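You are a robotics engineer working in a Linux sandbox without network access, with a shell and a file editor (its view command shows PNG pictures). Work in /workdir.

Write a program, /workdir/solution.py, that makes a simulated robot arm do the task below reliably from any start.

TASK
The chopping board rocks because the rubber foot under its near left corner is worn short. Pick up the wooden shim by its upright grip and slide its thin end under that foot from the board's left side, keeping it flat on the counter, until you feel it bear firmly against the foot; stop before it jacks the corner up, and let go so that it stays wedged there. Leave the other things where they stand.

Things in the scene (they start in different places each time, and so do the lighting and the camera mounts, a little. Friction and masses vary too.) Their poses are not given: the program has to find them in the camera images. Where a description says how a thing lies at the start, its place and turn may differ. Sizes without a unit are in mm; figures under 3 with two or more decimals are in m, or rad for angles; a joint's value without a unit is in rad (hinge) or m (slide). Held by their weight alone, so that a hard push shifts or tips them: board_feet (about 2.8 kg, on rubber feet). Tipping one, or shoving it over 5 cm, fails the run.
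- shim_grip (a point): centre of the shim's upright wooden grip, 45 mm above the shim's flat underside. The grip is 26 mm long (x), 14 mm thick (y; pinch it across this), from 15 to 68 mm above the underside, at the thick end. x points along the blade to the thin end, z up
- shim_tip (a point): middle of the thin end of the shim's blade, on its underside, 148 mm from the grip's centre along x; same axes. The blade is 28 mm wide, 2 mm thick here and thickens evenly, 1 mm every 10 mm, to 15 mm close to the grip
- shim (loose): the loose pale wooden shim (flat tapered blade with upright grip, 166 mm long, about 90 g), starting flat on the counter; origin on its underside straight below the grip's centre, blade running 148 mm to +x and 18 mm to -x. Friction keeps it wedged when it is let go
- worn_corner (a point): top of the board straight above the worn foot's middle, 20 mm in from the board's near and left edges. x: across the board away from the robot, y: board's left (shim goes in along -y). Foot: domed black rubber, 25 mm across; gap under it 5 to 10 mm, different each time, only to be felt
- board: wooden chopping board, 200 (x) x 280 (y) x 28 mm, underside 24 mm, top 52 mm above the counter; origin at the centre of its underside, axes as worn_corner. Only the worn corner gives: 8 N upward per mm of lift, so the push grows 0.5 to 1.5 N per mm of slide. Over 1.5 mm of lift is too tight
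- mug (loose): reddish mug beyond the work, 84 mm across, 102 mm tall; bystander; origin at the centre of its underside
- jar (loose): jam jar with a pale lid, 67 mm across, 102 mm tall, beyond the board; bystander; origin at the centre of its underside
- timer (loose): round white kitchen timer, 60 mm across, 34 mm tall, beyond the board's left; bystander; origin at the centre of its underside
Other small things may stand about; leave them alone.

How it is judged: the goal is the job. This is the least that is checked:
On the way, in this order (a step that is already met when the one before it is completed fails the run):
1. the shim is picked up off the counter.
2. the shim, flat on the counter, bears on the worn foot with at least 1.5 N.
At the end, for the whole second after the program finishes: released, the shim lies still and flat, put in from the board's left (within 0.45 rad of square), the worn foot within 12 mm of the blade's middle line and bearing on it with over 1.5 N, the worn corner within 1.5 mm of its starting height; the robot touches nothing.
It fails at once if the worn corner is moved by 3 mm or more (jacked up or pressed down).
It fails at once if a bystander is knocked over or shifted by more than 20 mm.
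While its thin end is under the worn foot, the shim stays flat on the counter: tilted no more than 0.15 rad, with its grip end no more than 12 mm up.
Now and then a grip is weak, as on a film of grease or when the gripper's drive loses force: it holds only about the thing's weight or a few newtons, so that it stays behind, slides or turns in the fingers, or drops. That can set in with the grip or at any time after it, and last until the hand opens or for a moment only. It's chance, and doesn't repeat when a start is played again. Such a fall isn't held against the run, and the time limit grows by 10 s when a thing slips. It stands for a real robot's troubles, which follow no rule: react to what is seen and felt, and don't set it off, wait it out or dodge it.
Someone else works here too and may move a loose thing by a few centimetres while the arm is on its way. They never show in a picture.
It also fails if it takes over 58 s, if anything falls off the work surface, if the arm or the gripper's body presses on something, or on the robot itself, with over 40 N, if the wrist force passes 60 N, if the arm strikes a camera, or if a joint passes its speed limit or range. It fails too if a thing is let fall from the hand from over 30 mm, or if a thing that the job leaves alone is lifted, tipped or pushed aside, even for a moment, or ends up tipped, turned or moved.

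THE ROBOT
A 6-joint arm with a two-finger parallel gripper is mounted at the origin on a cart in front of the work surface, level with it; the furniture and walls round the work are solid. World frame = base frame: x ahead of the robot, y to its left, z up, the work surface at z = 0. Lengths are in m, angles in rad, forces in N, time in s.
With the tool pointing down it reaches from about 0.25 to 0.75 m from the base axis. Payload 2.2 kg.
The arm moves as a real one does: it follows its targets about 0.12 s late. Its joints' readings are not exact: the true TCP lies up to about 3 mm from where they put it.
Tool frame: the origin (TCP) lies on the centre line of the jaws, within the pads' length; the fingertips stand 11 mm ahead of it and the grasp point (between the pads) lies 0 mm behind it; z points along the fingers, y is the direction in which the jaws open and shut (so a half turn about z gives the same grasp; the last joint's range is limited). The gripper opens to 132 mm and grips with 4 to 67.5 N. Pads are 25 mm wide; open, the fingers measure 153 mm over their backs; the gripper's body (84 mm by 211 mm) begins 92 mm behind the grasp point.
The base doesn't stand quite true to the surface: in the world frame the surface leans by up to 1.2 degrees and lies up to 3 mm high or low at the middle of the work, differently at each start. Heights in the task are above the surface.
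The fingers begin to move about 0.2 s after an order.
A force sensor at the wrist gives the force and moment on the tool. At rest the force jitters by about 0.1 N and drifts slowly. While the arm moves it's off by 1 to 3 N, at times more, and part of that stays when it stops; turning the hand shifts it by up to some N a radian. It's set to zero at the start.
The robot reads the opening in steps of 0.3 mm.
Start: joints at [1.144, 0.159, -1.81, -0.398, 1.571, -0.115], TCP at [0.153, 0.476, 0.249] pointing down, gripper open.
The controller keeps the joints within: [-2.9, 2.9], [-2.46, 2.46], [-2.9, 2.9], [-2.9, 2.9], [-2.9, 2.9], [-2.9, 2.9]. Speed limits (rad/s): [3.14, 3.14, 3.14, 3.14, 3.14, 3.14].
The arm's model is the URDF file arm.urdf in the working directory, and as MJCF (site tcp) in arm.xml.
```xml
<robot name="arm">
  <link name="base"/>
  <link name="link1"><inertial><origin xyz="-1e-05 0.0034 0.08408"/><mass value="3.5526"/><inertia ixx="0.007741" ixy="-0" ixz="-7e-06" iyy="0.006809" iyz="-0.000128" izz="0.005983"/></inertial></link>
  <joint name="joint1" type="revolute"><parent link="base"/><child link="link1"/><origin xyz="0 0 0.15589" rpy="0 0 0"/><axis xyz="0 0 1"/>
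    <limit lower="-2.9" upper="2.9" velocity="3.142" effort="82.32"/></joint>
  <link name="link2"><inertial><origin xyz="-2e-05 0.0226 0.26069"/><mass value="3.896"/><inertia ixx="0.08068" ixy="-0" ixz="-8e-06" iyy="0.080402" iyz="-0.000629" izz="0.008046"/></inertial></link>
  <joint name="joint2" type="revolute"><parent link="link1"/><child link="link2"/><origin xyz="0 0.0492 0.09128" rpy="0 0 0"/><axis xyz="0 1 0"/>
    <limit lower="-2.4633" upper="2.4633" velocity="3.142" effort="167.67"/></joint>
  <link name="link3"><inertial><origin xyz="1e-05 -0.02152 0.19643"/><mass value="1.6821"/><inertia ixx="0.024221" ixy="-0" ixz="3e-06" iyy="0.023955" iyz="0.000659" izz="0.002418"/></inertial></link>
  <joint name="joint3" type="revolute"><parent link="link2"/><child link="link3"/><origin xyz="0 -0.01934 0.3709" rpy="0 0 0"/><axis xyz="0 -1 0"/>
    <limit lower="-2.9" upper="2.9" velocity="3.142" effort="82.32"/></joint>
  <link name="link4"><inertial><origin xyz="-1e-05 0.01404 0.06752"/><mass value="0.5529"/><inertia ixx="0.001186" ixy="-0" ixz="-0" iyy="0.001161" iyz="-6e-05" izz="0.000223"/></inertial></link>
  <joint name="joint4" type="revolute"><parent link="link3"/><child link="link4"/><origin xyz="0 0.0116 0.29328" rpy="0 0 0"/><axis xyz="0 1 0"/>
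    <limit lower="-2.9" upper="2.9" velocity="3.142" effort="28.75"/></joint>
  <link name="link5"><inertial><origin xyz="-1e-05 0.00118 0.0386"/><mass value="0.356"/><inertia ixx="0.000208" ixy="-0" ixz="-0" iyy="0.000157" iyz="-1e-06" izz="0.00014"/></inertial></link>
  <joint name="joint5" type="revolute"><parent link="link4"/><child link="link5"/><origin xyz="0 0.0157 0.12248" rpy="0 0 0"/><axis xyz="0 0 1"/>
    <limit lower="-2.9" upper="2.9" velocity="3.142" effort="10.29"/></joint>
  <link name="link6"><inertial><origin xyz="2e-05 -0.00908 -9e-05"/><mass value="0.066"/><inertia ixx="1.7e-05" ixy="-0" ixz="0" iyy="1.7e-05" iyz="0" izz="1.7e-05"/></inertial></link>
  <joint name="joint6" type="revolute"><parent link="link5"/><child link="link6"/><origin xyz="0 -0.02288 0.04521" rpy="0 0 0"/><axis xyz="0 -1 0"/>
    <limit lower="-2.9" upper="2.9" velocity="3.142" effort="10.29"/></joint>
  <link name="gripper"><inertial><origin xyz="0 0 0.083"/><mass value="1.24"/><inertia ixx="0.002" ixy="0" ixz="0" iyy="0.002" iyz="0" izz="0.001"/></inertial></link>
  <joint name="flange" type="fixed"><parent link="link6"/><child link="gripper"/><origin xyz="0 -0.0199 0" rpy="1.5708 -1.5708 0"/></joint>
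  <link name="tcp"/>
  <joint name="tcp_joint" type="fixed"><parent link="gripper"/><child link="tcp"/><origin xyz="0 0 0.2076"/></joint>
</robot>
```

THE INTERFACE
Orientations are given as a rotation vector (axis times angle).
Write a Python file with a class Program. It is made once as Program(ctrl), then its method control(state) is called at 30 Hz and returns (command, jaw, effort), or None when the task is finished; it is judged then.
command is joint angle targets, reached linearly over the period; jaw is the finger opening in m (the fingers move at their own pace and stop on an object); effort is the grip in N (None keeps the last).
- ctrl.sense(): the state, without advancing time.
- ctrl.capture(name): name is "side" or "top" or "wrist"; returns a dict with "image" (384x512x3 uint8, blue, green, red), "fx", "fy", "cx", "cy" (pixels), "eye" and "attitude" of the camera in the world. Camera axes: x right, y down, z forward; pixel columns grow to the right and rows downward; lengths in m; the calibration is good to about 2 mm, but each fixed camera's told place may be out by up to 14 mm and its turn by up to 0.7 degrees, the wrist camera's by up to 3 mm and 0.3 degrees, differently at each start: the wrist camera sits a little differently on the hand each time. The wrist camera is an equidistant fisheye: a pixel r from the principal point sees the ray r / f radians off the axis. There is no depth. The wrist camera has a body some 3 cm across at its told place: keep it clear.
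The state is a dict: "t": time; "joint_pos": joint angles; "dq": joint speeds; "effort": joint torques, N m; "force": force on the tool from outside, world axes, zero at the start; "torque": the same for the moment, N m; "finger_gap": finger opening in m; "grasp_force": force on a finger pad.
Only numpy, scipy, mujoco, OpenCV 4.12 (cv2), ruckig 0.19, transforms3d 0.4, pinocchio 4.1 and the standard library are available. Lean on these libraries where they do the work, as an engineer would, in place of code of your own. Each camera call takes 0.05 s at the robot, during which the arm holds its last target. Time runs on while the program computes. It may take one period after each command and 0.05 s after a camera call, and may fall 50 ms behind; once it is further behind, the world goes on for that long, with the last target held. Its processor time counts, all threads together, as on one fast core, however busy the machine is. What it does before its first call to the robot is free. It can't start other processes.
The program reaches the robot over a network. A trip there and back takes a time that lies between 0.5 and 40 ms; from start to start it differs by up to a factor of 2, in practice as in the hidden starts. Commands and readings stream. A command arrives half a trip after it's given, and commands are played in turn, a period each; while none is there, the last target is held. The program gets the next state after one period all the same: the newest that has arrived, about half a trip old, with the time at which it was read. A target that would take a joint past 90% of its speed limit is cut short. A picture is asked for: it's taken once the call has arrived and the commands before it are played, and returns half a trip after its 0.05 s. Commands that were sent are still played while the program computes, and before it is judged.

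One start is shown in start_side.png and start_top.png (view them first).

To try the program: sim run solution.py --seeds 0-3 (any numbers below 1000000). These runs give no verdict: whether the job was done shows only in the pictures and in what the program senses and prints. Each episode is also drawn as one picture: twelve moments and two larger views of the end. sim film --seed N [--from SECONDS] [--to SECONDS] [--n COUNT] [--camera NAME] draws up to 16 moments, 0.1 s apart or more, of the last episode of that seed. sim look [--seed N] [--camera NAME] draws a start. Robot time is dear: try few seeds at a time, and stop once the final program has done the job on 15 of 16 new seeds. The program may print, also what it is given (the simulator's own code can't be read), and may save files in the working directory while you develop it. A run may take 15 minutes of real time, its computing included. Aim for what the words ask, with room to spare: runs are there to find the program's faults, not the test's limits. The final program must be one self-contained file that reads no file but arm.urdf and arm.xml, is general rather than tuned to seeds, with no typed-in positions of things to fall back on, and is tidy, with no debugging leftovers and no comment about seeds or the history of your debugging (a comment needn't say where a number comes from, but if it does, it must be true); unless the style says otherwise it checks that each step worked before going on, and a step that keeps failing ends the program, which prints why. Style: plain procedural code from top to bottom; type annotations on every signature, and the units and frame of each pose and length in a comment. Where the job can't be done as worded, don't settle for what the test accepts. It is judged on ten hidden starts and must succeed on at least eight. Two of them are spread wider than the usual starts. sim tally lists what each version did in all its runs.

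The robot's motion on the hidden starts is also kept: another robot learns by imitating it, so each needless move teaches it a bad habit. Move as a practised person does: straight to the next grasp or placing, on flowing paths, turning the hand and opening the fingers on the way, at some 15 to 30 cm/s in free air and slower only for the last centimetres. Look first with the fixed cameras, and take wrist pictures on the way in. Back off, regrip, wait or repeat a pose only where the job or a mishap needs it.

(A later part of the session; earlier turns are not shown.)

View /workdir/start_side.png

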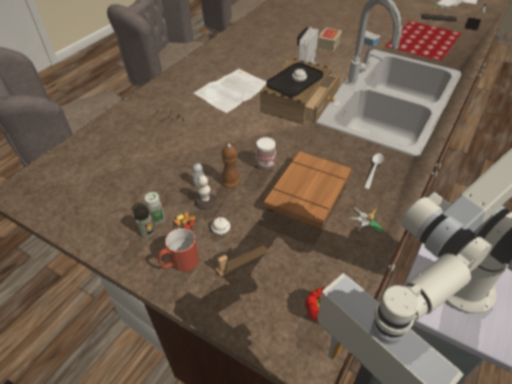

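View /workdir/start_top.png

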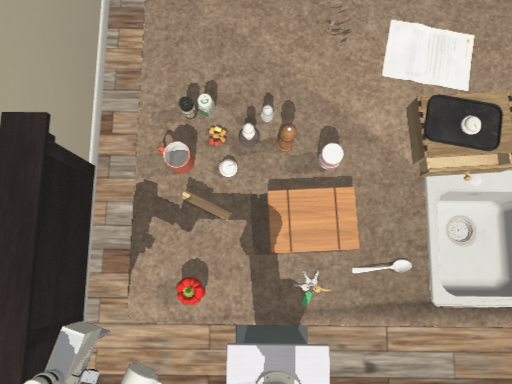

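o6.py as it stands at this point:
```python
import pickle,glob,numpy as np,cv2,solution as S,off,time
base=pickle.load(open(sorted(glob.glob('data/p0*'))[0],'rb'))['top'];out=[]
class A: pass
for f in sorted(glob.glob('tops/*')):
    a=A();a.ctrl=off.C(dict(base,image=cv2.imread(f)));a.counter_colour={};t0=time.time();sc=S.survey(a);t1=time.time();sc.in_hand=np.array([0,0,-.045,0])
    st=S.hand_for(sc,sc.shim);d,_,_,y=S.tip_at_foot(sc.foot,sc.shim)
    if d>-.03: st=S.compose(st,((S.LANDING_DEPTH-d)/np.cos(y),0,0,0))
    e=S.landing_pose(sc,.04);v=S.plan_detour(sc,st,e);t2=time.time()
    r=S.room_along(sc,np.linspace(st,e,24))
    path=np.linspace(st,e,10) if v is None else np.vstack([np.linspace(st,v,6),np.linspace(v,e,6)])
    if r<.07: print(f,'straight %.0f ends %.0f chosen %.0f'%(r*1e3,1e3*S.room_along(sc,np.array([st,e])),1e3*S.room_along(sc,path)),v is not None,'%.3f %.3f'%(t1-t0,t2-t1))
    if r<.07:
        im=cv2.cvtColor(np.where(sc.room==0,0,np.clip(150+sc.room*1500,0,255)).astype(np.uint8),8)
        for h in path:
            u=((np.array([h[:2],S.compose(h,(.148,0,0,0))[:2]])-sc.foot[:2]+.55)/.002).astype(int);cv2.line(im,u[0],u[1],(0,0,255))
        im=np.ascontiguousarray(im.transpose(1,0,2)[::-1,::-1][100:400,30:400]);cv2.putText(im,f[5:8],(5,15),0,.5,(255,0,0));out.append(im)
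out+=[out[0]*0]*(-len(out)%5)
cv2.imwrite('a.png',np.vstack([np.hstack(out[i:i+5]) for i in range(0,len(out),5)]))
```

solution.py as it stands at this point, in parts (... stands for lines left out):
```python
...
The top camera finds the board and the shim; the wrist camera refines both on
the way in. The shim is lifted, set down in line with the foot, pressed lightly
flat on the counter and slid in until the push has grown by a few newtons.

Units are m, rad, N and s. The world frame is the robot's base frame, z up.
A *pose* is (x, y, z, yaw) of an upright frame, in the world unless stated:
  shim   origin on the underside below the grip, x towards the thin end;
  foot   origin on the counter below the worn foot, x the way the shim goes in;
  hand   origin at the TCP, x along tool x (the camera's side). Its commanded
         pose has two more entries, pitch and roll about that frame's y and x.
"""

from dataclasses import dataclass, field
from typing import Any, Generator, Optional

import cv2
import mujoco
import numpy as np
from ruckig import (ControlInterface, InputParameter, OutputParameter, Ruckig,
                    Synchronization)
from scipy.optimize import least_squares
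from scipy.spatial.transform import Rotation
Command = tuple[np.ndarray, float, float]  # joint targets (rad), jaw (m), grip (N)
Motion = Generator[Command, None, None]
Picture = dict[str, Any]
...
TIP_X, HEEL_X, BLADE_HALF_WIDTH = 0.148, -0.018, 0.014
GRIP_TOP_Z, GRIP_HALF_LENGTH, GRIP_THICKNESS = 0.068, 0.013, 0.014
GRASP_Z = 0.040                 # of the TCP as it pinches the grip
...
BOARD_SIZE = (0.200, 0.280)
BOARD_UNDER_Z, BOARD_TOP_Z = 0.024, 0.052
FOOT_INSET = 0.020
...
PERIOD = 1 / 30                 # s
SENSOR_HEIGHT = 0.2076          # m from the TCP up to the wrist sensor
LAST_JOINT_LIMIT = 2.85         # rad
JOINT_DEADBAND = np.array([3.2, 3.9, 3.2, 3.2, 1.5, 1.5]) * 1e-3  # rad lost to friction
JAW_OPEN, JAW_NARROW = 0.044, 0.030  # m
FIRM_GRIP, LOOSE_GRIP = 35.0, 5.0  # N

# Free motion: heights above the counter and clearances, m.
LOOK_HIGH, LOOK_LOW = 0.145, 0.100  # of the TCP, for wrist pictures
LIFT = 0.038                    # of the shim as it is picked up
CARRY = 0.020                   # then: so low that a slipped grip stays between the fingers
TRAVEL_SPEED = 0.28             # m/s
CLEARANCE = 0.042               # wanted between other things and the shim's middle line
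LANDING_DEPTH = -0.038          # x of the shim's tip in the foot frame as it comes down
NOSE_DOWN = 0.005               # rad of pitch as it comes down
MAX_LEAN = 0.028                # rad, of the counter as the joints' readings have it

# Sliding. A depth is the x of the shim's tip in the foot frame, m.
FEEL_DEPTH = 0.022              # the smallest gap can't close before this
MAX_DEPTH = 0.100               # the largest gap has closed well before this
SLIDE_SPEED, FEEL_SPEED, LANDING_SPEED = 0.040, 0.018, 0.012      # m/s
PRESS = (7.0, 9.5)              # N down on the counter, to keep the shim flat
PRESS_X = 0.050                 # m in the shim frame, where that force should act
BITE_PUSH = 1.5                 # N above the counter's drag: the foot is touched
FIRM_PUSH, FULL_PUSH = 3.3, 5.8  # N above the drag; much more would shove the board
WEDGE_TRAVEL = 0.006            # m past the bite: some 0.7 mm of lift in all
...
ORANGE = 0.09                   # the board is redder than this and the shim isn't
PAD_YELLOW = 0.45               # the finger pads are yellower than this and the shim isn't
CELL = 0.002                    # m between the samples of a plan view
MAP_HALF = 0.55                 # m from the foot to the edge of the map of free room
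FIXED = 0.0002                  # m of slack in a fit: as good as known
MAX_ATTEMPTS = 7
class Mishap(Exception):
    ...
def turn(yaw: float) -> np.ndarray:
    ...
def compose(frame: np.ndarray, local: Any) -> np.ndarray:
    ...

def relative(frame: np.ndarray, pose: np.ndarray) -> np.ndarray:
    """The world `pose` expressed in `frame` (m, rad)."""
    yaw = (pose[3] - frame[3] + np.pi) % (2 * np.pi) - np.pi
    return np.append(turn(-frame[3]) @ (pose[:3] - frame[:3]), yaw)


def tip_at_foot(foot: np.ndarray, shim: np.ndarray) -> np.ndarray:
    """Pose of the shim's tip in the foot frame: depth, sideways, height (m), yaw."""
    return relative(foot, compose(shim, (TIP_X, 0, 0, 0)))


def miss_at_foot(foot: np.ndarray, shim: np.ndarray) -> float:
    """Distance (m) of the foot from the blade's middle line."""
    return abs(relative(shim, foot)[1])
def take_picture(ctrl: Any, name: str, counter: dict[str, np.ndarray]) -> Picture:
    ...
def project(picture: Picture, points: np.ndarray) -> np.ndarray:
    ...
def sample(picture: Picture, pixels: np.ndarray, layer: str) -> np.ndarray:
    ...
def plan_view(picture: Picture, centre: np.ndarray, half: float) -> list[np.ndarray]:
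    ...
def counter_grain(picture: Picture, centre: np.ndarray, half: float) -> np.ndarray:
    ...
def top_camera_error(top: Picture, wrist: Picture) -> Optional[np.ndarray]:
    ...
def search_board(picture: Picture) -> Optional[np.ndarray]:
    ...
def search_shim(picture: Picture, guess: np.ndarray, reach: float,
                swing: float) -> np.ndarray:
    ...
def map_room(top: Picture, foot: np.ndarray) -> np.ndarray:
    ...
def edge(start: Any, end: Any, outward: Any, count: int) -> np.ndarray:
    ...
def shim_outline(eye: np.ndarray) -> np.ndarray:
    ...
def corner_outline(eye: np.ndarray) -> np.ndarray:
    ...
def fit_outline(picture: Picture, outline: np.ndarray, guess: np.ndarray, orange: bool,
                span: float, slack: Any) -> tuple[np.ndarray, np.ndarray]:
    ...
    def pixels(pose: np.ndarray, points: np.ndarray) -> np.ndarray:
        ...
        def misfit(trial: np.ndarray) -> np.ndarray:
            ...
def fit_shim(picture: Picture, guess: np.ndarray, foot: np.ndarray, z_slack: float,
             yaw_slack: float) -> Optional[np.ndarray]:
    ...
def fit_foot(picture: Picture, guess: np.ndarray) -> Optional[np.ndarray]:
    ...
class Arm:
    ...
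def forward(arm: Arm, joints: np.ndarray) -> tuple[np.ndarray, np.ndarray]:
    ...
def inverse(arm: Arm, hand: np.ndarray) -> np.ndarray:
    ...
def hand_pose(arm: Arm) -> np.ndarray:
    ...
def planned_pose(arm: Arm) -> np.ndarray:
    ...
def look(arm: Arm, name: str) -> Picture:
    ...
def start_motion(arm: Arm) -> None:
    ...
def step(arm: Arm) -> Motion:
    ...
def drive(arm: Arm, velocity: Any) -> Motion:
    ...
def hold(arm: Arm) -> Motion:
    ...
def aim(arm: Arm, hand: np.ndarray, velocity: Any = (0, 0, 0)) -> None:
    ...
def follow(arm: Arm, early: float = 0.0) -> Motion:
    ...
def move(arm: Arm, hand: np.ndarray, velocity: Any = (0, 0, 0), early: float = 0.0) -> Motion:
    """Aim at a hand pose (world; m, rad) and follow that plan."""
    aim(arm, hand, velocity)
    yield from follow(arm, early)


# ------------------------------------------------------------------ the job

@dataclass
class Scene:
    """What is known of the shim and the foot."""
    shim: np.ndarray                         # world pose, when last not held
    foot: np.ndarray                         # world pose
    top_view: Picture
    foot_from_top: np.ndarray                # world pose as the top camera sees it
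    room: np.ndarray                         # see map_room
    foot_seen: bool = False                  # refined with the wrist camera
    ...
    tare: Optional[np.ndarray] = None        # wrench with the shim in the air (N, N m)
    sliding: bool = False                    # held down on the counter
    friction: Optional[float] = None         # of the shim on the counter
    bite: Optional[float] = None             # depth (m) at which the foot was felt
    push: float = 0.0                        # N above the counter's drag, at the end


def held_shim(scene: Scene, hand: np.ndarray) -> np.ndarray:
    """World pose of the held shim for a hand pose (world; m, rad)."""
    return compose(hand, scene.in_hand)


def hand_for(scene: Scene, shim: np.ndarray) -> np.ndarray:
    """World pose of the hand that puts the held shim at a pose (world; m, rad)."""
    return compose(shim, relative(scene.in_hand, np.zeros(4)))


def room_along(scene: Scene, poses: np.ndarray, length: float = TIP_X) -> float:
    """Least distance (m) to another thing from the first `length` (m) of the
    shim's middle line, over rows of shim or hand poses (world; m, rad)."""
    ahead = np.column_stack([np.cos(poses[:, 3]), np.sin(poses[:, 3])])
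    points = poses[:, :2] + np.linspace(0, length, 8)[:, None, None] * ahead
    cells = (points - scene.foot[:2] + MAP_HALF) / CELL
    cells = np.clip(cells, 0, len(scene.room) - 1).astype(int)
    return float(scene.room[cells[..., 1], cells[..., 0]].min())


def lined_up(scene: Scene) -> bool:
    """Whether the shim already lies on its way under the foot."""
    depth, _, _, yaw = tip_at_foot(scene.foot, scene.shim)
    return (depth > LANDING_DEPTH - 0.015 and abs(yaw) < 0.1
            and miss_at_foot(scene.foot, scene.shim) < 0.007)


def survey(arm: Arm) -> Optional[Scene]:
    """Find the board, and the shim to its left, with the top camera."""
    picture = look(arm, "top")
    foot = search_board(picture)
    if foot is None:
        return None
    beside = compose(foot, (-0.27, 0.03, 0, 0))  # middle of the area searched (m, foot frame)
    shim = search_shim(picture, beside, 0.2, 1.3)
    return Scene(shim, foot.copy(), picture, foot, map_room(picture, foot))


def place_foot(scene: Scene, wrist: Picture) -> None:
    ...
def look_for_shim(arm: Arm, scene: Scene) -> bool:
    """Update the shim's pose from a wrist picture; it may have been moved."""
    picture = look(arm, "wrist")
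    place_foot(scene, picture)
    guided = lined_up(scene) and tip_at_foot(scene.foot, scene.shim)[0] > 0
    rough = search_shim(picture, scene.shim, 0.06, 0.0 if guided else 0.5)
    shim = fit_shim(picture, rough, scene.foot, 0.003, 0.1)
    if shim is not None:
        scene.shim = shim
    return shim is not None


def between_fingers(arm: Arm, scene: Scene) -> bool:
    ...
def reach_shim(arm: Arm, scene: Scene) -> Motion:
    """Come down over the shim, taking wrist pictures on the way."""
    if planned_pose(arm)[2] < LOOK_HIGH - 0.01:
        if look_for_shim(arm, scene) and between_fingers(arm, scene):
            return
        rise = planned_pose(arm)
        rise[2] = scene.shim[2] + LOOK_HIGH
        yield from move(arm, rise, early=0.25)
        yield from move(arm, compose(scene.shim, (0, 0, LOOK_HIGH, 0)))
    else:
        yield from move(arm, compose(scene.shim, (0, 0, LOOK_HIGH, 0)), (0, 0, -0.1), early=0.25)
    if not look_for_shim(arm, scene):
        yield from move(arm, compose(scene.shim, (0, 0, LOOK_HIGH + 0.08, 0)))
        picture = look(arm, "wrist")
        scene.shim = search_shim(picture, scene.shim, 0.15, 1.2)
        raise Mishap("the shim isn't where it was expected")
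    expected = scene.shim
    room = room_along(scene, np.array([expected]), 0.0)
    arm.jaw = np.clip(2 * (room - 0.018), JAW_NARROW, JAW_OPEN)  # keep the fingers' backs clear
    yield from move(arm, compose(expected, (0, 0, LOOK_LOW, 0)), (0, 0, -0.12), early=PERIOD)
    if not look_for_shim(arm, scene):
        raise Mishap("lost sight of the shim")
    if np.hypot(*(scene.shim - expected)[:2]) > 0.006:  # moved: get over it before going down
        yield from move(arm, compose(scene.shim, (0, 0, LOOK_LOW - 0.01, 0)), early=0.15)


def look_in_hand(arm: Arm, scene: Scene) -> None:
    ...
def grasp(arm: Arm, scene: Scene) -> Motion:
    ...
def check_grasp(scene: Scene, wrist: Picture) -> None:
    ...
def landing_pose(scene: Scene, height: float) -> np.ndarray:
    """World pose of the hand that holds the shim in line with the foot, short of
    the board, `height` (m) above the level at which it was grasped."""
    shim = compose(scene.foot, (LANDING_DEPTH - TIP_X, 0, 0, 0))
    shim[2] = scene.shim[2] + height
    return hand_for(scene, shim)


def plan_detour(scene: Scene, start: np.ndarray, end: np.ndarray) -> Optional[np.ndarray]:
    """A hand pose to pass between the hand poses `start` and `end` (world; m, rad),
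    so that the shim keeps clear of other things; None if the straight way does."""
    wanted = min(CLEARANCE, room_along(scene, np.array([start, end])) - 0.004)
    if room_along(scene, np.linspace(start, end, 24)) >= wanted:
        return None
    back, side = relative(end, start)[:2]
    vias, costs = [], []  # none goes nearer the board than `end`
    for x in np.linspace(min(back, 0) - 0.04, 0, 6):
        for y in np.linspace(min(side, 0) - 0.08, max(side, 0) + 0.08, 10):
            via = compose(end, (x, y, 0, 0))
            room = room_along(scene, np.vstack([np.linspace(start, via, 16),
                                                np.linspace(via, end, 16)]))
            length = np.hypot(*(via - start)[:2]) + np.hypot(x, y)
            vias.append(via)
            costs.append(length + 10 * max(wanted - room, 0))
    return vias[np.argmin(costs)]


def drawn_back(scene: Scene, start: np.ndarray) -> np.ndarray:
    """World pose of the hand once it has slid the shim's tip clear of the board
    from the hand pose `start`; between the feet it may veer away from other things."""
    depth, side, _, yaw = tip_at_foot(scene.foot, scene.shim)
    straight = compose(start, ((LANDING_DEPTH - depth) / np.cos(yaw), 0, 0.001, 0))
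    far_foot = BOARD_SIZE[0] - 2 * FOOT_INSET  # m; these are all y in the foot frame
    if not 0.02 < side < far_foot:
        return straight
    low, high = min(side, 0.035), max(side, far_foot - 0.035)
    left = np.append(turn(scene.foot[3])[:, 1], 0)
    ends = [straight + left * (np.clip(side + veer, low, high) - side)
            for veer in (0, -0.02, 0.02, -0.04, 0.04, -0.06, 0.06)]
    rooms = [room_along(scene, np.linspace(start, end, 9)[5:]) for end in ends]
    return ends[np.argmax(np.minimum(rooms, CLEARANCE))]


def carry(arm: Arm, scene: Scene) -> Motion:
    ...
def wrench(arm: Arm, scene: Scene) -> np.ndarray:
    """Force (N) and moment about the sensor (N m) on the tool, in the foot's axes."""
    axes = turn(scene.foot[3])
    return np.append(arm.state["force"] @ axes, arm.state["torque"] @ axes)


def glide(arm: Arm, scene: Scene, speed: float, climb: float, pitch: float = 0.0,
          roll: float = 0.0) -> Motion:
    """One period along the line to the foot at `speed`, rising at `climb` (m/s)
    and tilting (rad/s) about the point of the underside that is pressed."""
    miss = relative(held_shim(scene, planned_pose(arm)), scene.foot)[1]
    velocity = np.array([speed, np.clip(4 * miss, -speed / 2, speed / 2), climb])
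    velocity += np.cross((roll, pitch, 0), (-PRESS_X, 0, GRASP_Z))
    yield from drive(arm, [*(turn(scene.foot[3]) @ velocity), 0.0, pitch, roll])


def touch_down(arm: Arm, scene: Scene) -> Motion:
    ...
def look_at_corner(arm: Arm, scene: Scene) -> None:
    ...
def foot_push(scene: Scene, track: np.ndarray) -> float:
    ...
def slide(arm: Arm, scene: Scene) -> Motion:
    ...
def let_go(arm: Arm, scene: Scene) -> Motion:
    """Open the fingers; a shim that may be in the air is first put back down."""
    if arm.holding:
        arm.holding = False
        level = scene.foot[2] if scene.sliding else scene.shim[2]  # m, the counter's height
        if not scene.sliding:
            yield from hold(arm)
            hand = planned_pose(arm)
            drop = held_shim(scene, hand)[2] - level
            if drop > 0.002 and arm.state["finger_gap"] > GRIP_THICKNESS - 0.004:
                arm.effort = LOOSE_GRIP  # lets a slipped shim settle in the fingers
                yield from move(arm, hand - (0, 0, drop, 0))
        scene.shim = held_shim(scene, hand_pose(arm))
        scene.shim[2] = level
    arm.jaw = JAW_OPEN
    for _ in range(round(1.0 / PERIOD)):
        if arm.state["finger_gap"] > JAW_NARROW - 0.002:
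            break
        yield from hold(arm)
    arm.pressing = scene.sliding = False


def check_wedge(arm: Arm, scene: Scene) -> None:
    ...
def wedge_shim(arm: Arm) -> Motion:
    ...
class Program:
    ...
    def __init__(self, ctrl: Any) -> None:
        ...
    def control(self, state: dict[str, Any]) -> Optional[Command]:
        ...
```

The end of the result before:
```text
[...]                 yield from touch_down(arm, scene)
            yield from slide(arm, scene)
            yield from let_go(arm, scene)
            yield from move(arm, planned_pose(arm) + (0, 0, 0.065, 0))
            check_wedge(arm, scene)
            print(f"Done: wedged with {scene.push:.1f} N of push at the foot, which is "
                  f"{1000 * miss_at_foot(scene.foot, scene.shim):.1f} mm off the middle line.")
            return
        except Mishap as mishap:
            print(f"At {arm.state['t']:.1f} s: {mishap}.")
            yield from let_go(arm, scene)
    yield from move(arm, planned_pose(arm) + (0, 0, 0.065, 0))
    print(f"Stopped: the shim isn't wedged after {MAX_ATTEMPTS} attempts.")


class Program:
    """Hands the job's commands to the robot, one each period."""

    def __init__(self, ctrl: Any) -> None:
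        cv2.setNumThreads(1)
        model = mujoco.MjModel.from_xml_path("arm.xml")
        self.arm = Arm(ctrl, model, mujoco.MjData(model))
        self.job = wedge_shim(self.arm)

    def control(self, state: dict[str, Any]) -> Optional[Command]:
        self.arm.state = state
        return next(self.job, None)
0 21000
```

```bash
cd /workdir; sim run solution.py --seeds 2000-2007; sim tally | tail -2
```

```text
seed 2000: ran (13.12 s, 0.05 s of it while the program computed)
  peaks (forces smoothed over 0.04 s; joint_speed as a share of its limit): {'wrist_N': 13.98, 'joint_speed': 0.52}; upsets: ['shim was moved 18 mm at 1.1 s']
  printed:
    Done: wedged with 5.4 N of push at the foot, which is 2.1 mm off the middle line.
seed 2001: ran (12.72 s, 0.06 s of it while the program computed)
  peaks (forces smoothed over 0.04 s; joint_speed as a share of its limit): {'wrist_N': 12.75, 'joint_speed': 0.52}
  printed:
    Done: wedged with 5.8 N of push at the foot, which is 2.8 mm off the middle line.
seed 2002: ran (13.35 s, 0.06 s of it while the program computed)
  peaks (forces smoothed over 0.04 s; joint_speed as a share of its limit): {'wrist_N': 11.96, 'joint_speed': 0.53}
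  printed:
    Done: wedged with 5.1 N of push at the foot, which is 2.3 mm off the middle line.
seed 2003: ran (14.71 s, 0.06 s of it while the program computed)
  peaks (forces smoothed over 0.04 s; joint_speed as a share of its limit): {'wrist_N': 13.84, 'joint_speed': 0.53}
  printed:
    Done: wedged with 5.3 N of push at the foot, which is 2.7 mm off the middle line.
seed 2004: ran (13.67 s)
  peaks (forces smoothed over 0.04 s; joint_speed as a share of its limit): {'wrist_N': 12.97, 'joint_speed': 0.51}; upsets: ['shim was moved 35 mm at 1.4 s']
  printed:
    Done: wedged with 5.0 N of push at the foot, which is 1.5 mm off the middle line.
seed 2005: ran (11.85 s, 0.06 s of it while the program computed)
  peaks (forces smoothed over 0.04 s; joint_speed as a share of its limit): {'wrist_N': 10.58, 'joint_speed': 0.56}; upsets: ['shim was moved 27 mm at 1.7 s']
  printed:
    Done: wedged with 4.5 N of push at the foot, which is 1.8 mm off the middle line.
seed 2006: ran (13.47 s, 0.06 s of it while the program computed)
  peaks (forces smoothed over 0.04 s; joint_speed as a share of its limit): {'wrist_N': 12.18, 'joint_speed': 0.34}; upsets: ['shim was moved 24 mm at 1.7 s']
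  printed:
    Done: wedged with 5.5 N of push at the foot, which is 3.0 mm off the middle line.
seed 2007: ran (12.47 s, 0.06 s of it while the program computed)
  peaks (forces smoothed over 0.04 s; joint_speed as a share of its limit): {'wrist_N': 13.21, 'joint_speed': 0.52}; upsets: ['shim was moved 34 mm at 1.1 s']
  printed:
    Done: wedged with 5.2 N of push at the foot, which is 2.2 mm off the middle line.
seed 2000 drawn, picture: /workdir/pics/film_32_2000.png
seed 2001 drawn, picture: /workdir/pics/film_32_2001.png
seed 2002 drawn, picture: /workdir/pics/film_32_2002.png
seed 2003 drawn, picture: /workdir/pics/film_32_2003.png
seed 2004 drawn, picture: /workdir/pics/film_32_2004.png
seed 2005 drawn, picture: /workdir/pics/film_32_2005.png
seed 2006 drawn, picture: /workdir/pics/film_32_2006.png
seed 2007 drawn, picture: /workdir/pics/film_32_2007.png
8 run
version 11, inj_b.py: 2 runs, on seeds 7,134; peak wrist force 15 N, highest fall 19 mm, largest shift of a thing to be left alone 0 mm
version 12, solution.py as it stands: 8 runs, on seeds 2000-2007; peak wrist force 14 N, highest fall 0 mm, largest shift of a thing to be left alone 4 mm
```

```bash
cd /workdir; for s in $(seq 2000 2007); do sim film --seed $s --n 2 --camera top; done; python3 -c "
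import cv2,glob,os
f=sorted(glob.glob('pics/*'),key=os.path.getmtime)[-1];print(f,cv2.imread(f).shape)"
```

View /workdir/pics/film_32_2001.png

```text
picture: /workdir/pics/part_0_2000.png
picture: /workdir/pics/part_1_2001.png
picture: /workdir/pics/part_2_2002.png
picture: /workdir/pics/part_3_2003.png
picture: /workdir/pics/part_4_2004.png
picture: /workdir/pics/part_5_2005.png
picture: /workdir/pics/part_6_2006.png
picture: /workdir/pics/part_7_2007.png
pics/part_7_2007.png (450, 1200, 3)
```

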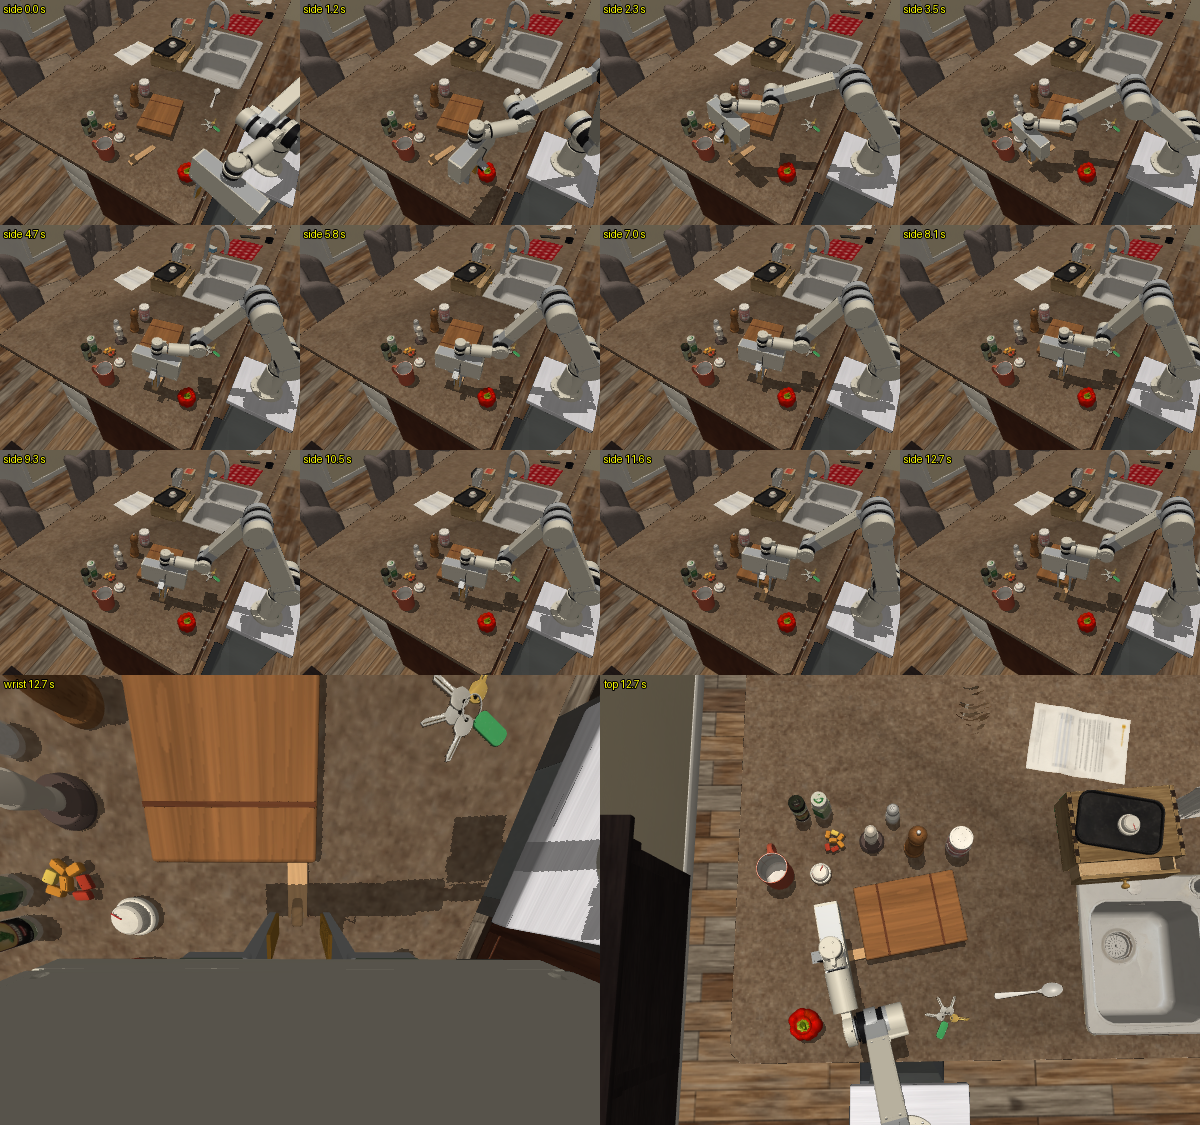

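```bash
cd /workdir; cat > fd.py <<'E'
import cv2,glob,sys,numpy as np
o=[]
for s in sys.argv[1:]:
    im=cv2.imread(sorted(glob.glob(f'pics/part_*_{s}.png'))[-1]).astype(int);d=np.clip(128+2*(im[:,600:]-im[:,:600]),0,255).astype(np.uint8)[90:390,130:460]
    d=cv2.resize(d,None,fx=1.5,fy=1.5);cv2.putText(d,s,(5,20),0,.7,(0,0,0));o.append(d)
cv2.imwrite('a.png',np.vstack([np.hstack(o[i:i+4]) for i in range(0,len(o),4)]))
E
python3 fd.py $(seq 2000 2007)
```

View /workdir/a.png

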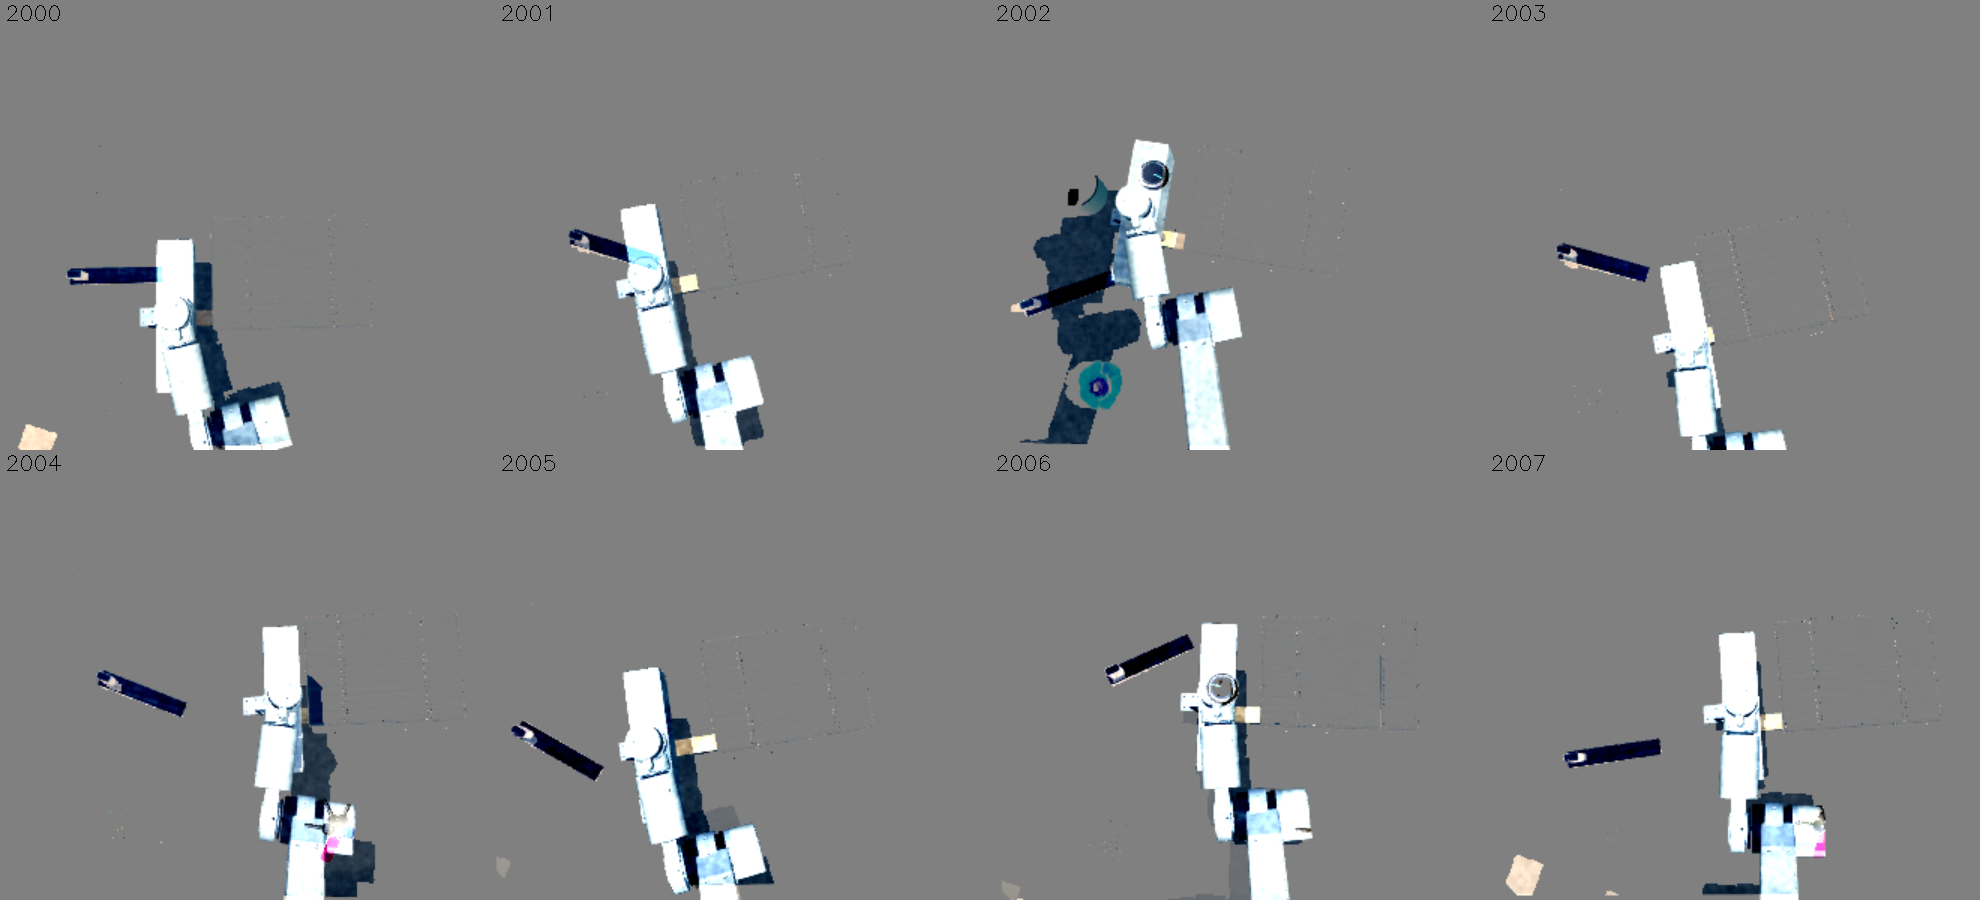

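```bash
cd /workdir; sim film --seed 2006 --from 1.5 --to 12.5 --n 16 --camera wrist; sim look --seed 2006 --camera top
```

```text
picture: /workdir/pics/part_8_2006.png
picture: /workdir/pics/look_68.png
```

View /workdir/pics/part_8_2006.png

View /workdir/pics/look_68.png

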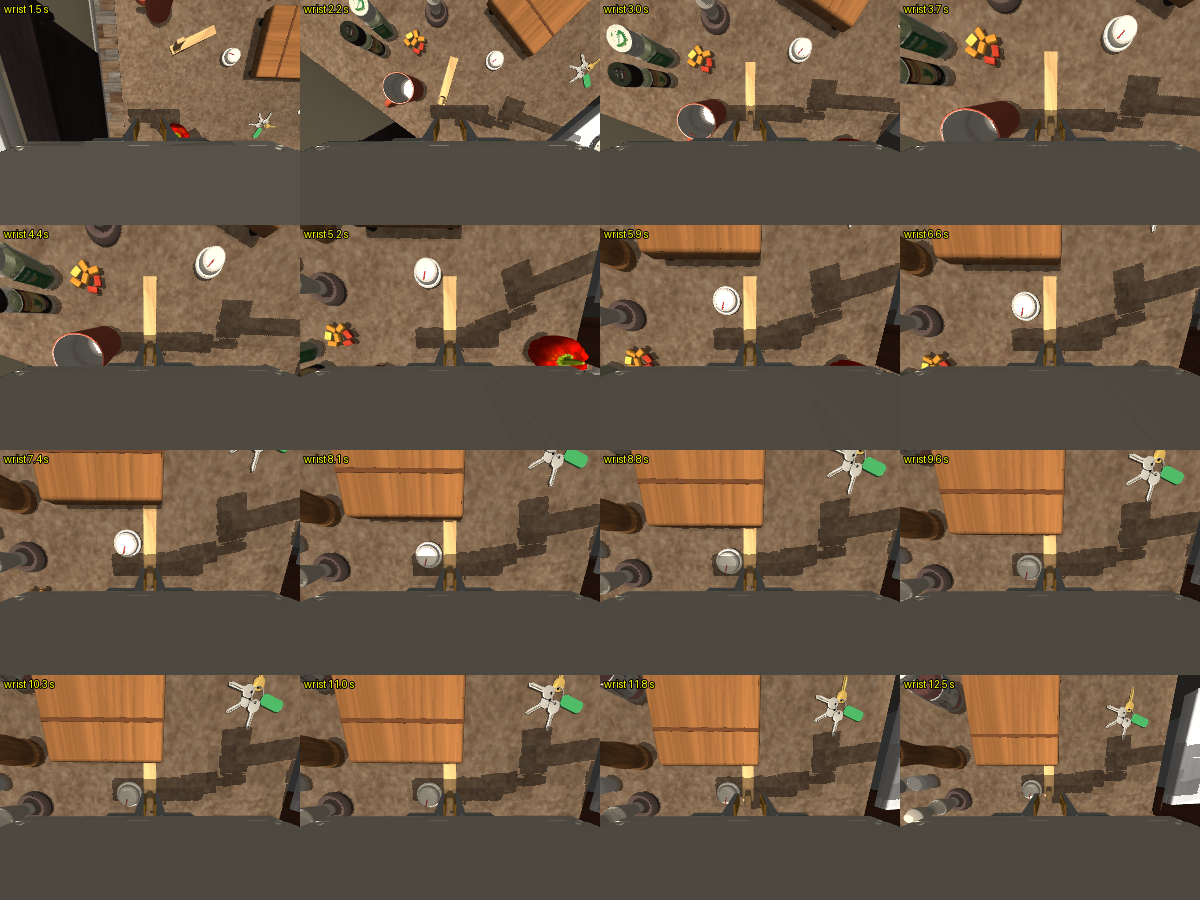

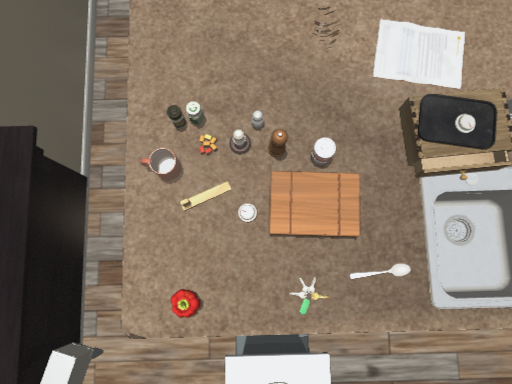

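```bash
cd /workdir; sim film --seed 2006 --from 4.5 --to 6.0 --n 16 --camera wrist
```

View /workdir/pics/part_9_2006.png

```text
picture: /workdir/pics/part_9_2006.png
```

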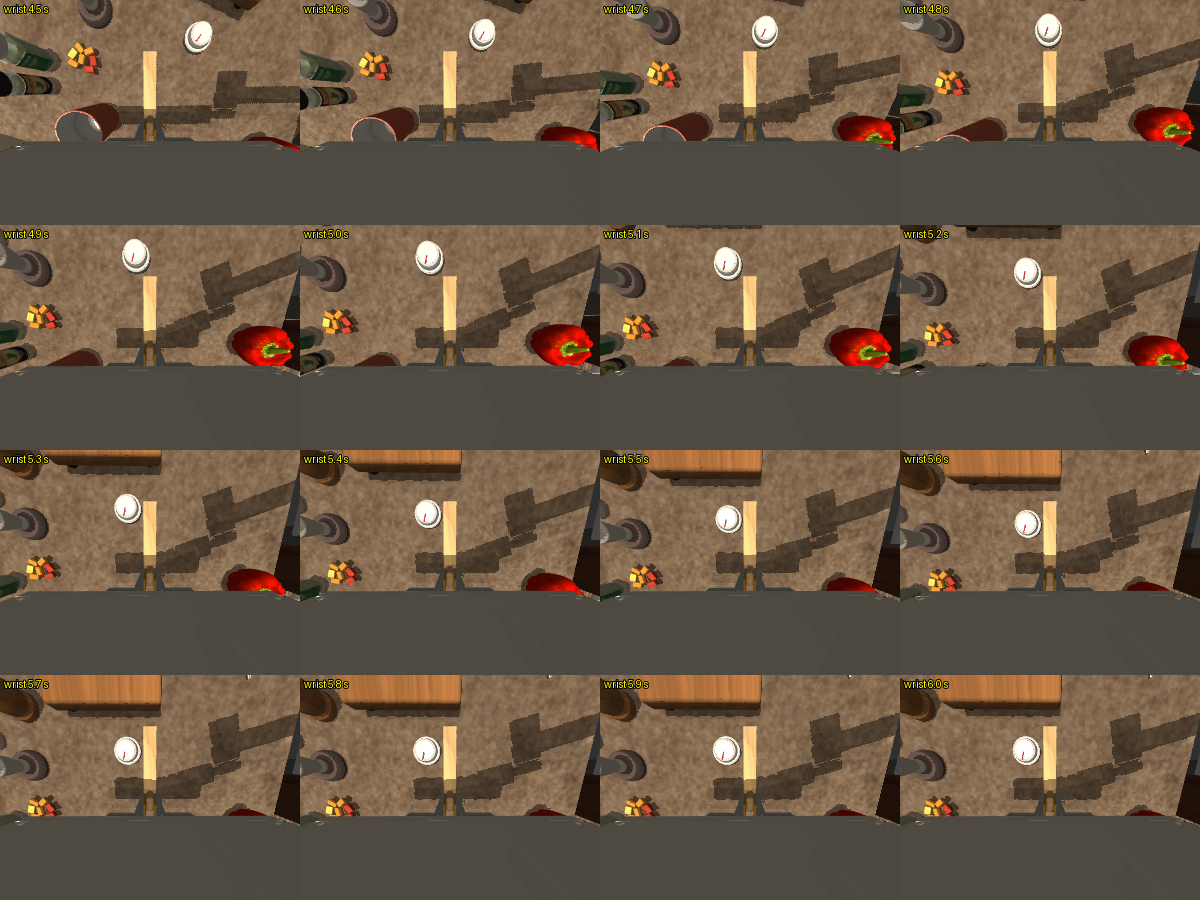

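```bash
cd /workdir; python3 - <<'E'
exec(open('ed.py').read())
rep("""  foot   origin on the counter below the worn foot, x the way the shim goes in;
""","""  foot   origin on the counter below the worn foot, x square into the board
         from its left side, y away from the robot;
  line   the foot frame turned a little, if need be: x is the way the shim goes in;
""")
rep("# x of the shim's tip in the foot frame as it comes down","# x of the shim's tip in the line frame as it comes down\nMAX_SLANT = 0.3                 # rad off square, to pass a thing that stands close")
rep("A depth is the x of the shim's tip in the foot frame","A depth is the x of the shim's tip in the line frame")
rep('''def tip_at_foot(foot: np.ndarray, shim: np.ndarray) -> np.ndarray:
    """Pose of the shim's tip in the foot frame: depth, sideways, height (m), yaw."""
    return relative(foot,''','''def tip_in(frame: np.ndarray, shim: np.ndarray) -> np.ndarray:
    """Pose of the shim's tip in the foot or line `frame`: depth, side, height (m), yaw."""
    return relative(frame,''')
s=s.replace("tip_at_foot(scene.foot,","tip_in(slide_line(scene),")
rep("depth, side, _, yaw = tip_in(slide_line(scene),","depth, side, _, yaw = tip_in(scene.foot,")
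rep("    if tip_in(slide_line(scene), scene.shim)[0] > LANDING_DEPTH + 0.004","    if tip_in(scene.foot, scene.shim)[0] > LANDING_DEPTH + 0.004")
rep("    foot_seen: bool","    slant: float = 0.0                       # rad, yaw of the line in the foot frame\n    foot_seen: bool")
rep("def held_shim",'''def slide_line(scene: Scene) -> np.ndarray:
    """World pose of the line frame (m, rad)."""
    return compose(scene.foot, (0, 0, 0, scene.slant))


def held_shim''')
block("def room_along","def lined_up",'''def room_at(scene: Scene, poses: np.ndarray, length: float = TIP_X) -> np.ndarray:
    """Distance (m) to the nearest other thing from the shim's middle line, up to
    `length` (m) ahead of the grip, for rows of shim or hand poses (world; m, rad)."""
    ahead = np.column_stack([np.cos(poses[:, 3]), np.sin(poses[:, 3])])
    points = poses[:, :2] + np.linspace(-0.008, length, 12)[:, None, None] * ahead
    cells = (points - scene.foot[:2] + MAP_HALF) / CELL
    cells = np.clip(cells, 0, len(scene.room) - 1).astype(int)
    return scene.room[cells[..., 1], cells[..., 0]].min(axis=0)


def opening(scene: Scene) -> float:
    """Finger opening (m) at the shim's grip that keeps the fingers' backs off other things."""
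    room = room_at(scene, scene.shim[None], GRIP_HALF_LENGTH)[0]
    return float(np.clip(2 * (room - 0.020), JAW_NARROW, JAW_OPEN))


def choose_slant(scene: Scene) -> float:
    """The least slant (rad) that gives the slide its clearance, or the most room."""
    slants = np.linspace(-MAX_SLANT, MAX_SLANT, 13)
    starts = [compose(scene.foot + (0, 0, 0, slant), (LANDING_DEPTH - TIP_X, 0, 0, 0))
              for slant in slants]
    room = np.minimum(room_at(scene, np.array(starts)), CLEARANCE)
    return float(slants[np.argmax(room - 0.02 * np.abs(slants))])


''')
rep("    return Scene(shim, foot.copy(), picture, foot, map_room(picture, foot))\n","    scene = Scene(shim, foot.copy(), picture, foot, map_room(picture, foot))\n    scene.slant = choose_slant(scene)\n    return scene\n")
block("    room = room_along(scene, np.array([expected])","    yield from move(arm, compose(expected","    arm.jaw = opening(scene)\n")
rep("    arm.jaw = JAW_OPEN\n","    arm.jaw = opening(scene)\n")
rep("shim = compose(scene.foot, (LANDING_DEPTH - TIP_X, 0, 0, 0))\n    shim[2]","shim = compose(slide_line(scene), (LANDING_DEPTH - TIP_X, 0, 0, 0))\n    shim[2]")
block("def plan_detour","def drawn_back",'''def leg_cost(scene: Scene, start: np.ndarray, end: np.ndarray) -> float:
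    """Length (m) of the straight way between two hand poses (world; m, rad),
    counted several times over where the held shim passes close to something."""
    crowding = np.maximum(CLEARANCE - room_at(scene, np.linspace(start, end, 20)), 0) / 0.01
    return float(np.hypot(*(end - start)[:2]) * (1 + 2 * np.mean(crowding ** 2)))


def plan_detour(scene: Scene, start: np.ndarray, end: np.ndarray) -> Optional[np.ndarray]:
    """A hand pose to pass between the hand poses `start` and `end` (world; m, rad),
    so that the shim keeps clear of other things; None if straight on is about as good."""
    axes = turn(scene.foot[3])
    back, side, _ = (start - end)[:3] @ axes  # m along the foot frame's axes
    best, least = None, leg_cost(scene, start, end) - 0.03
    if least < np.hypot(back, side):
        return None
    for x in np.linspace(min(back, 0) - 0.04, 0, 6):  # never nearer the board than `end`
        for y in np.linspace(min(side, 0) - 0.08, max(side, 0) + 0.08, 10):
            via = end + np.append(axes @ (x, y, 0), 0)
            cost = leg_cost(scene, start, via) + leg_cost(scene, via, end)
            if cost < least:
                best, least = via, cost
    return best


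''')
rep("room_along(scene, np.linspace(start, end, 9)[5:]) for","room_at(scene, np.linspace(start, end, 9)[5:]).min() for")
rep("""in the foot's axes.\"\"\"
    axes = turn(scene.foot[3])""","""in the line's axes.\"\"\"
    axes = turn(slide_line(scene)[3])""")
rep("[*(turn(scene.foot[3]) @ velocity)","[*(turn(slide_line(scene)[3]) @ velocity)")
save()
h=open('harness.py').read().replace("tip_at_foot(sc.foot","tip_in(slide_line(sc)").replace("'pics',","'slant',sc.slant,'pics',");open('harness.py','w').write(h)
E
grep -n "room_along\|tip_at_foot" solution.py; awk 'length>100{print FILENAME": "FNR}' solution.py
for s in 2006 $(seq 300 389); do f=$(sim look --seed $s --camera top | cut -d' ' -f2); mv $f tops/$s.png; done
cat > o6.py <<'E'
import pickle,glob,numpy as np,cv2,solution as S,off,time
base=pickle.load(open(sorted(glob.glob('data/p0*'))[0],'rb'))['top'];out=[]
class A: pass
for f in sorted(glob.glob('tops/*')):
    a=A();raw=cv2.imread(f);a.ctrl=off.C(dict(base,image=raw));a.counter_colour={};sc=S.survey(a)
    if sc is None: print(f,'NO BOARD');continue
    nofit=S.fit_shim(sc.top_view,sc.shim,sc.foot,.0002,.1) is None
    sc.in_hand=np.array([0,0,-.04,0]);s0=st=S.hand_for(sc,sc.shim)
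    if S.tip_in(sc.foot,sc.shim)[0]>-.034: st=S.drawn_back(sc,st)
    e=S.landing_pose(sc,.02);t1=time.time();v=S.plan_detour(sc,st,e);t2=time.time()
    path=np.linspace(st,e,12) if v is None else np.vstack([np.linspace(st,v,8),np.linspace(v,e,8)])
    path=np.vstack([np.linspace(s0,st,3),path]);r=S.room_at(sc,path);q6=np.arctan2(s0[1],s0[0])-np.arcsin(.057/np.hypot(*s0[:2]))-s0[3]
    if r.min()<.034 or v is not None or abs(sc.slant)>.01 or nofit or q6>2.85:
        print(f,'start %.0f end %.0f min %.0f slant %.2f q6 %.2f'%(r[0]*1e3,r[-1]*1e3,r.min()*1e3,sc.slant,q6),'detour'*(v is not None),'NOFIT'*nofit,'%.3f'%(t2-t1))
        im=cv2.resize(raw,None,fx=2,fy=2)
        for h in path:
            u=(2*S.project(sc.top_view,np.array([h[:3],S.compose(h,(.148,0,0,0))[:3]])*(1,1,0))).astype(int);cv2.line(im,u[0],u[1],(255,0,0))
        im=im[260:640,230:630].copy();cv2.putText(im,f[5:-4],(5,15),0,.5,(255,255,255));out.append(im)
out+=[out[0]*0]*(-len(out)%5)
cv2.imwrite('a.png',np.vstack([np.hstack(out[i:i+5]) for i in range(0,len(out),5)]))
E
python3 o6.py
```

View /workdir/a.png

```text
tops/114.png start 69 end 50 min 50 slant -0.05 q6 1.77   0.000
tops/138.png start 109 end 44 min 44 slant -0.05 q6 2.47   0.000
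tops/144.png start 84 end 61 min 53 slant 0.00 q6 2.13 detour  0.006
tops/2006.png start 80 end 45 min 42 slant 0.20 q6 1.47 detour  0.006
tops/308.png start 66 end 50 min 38 slant 0.00 q6 1.83 detour  0.006
tops/309.png start 60 end 44 min 0 slant 0.05 q6 1.41 detour  0.006
tops/352.png start 24 end 155 min 24 slant 0.00 q6 2.63 detour  0.006
tops/369.png start 149 end 50 min 50 slant 0.20 q6 2.65   0.000
tops/379.png start 48 end 46 min 0 slant 0.05 q6 1.67 detour  0.006
```

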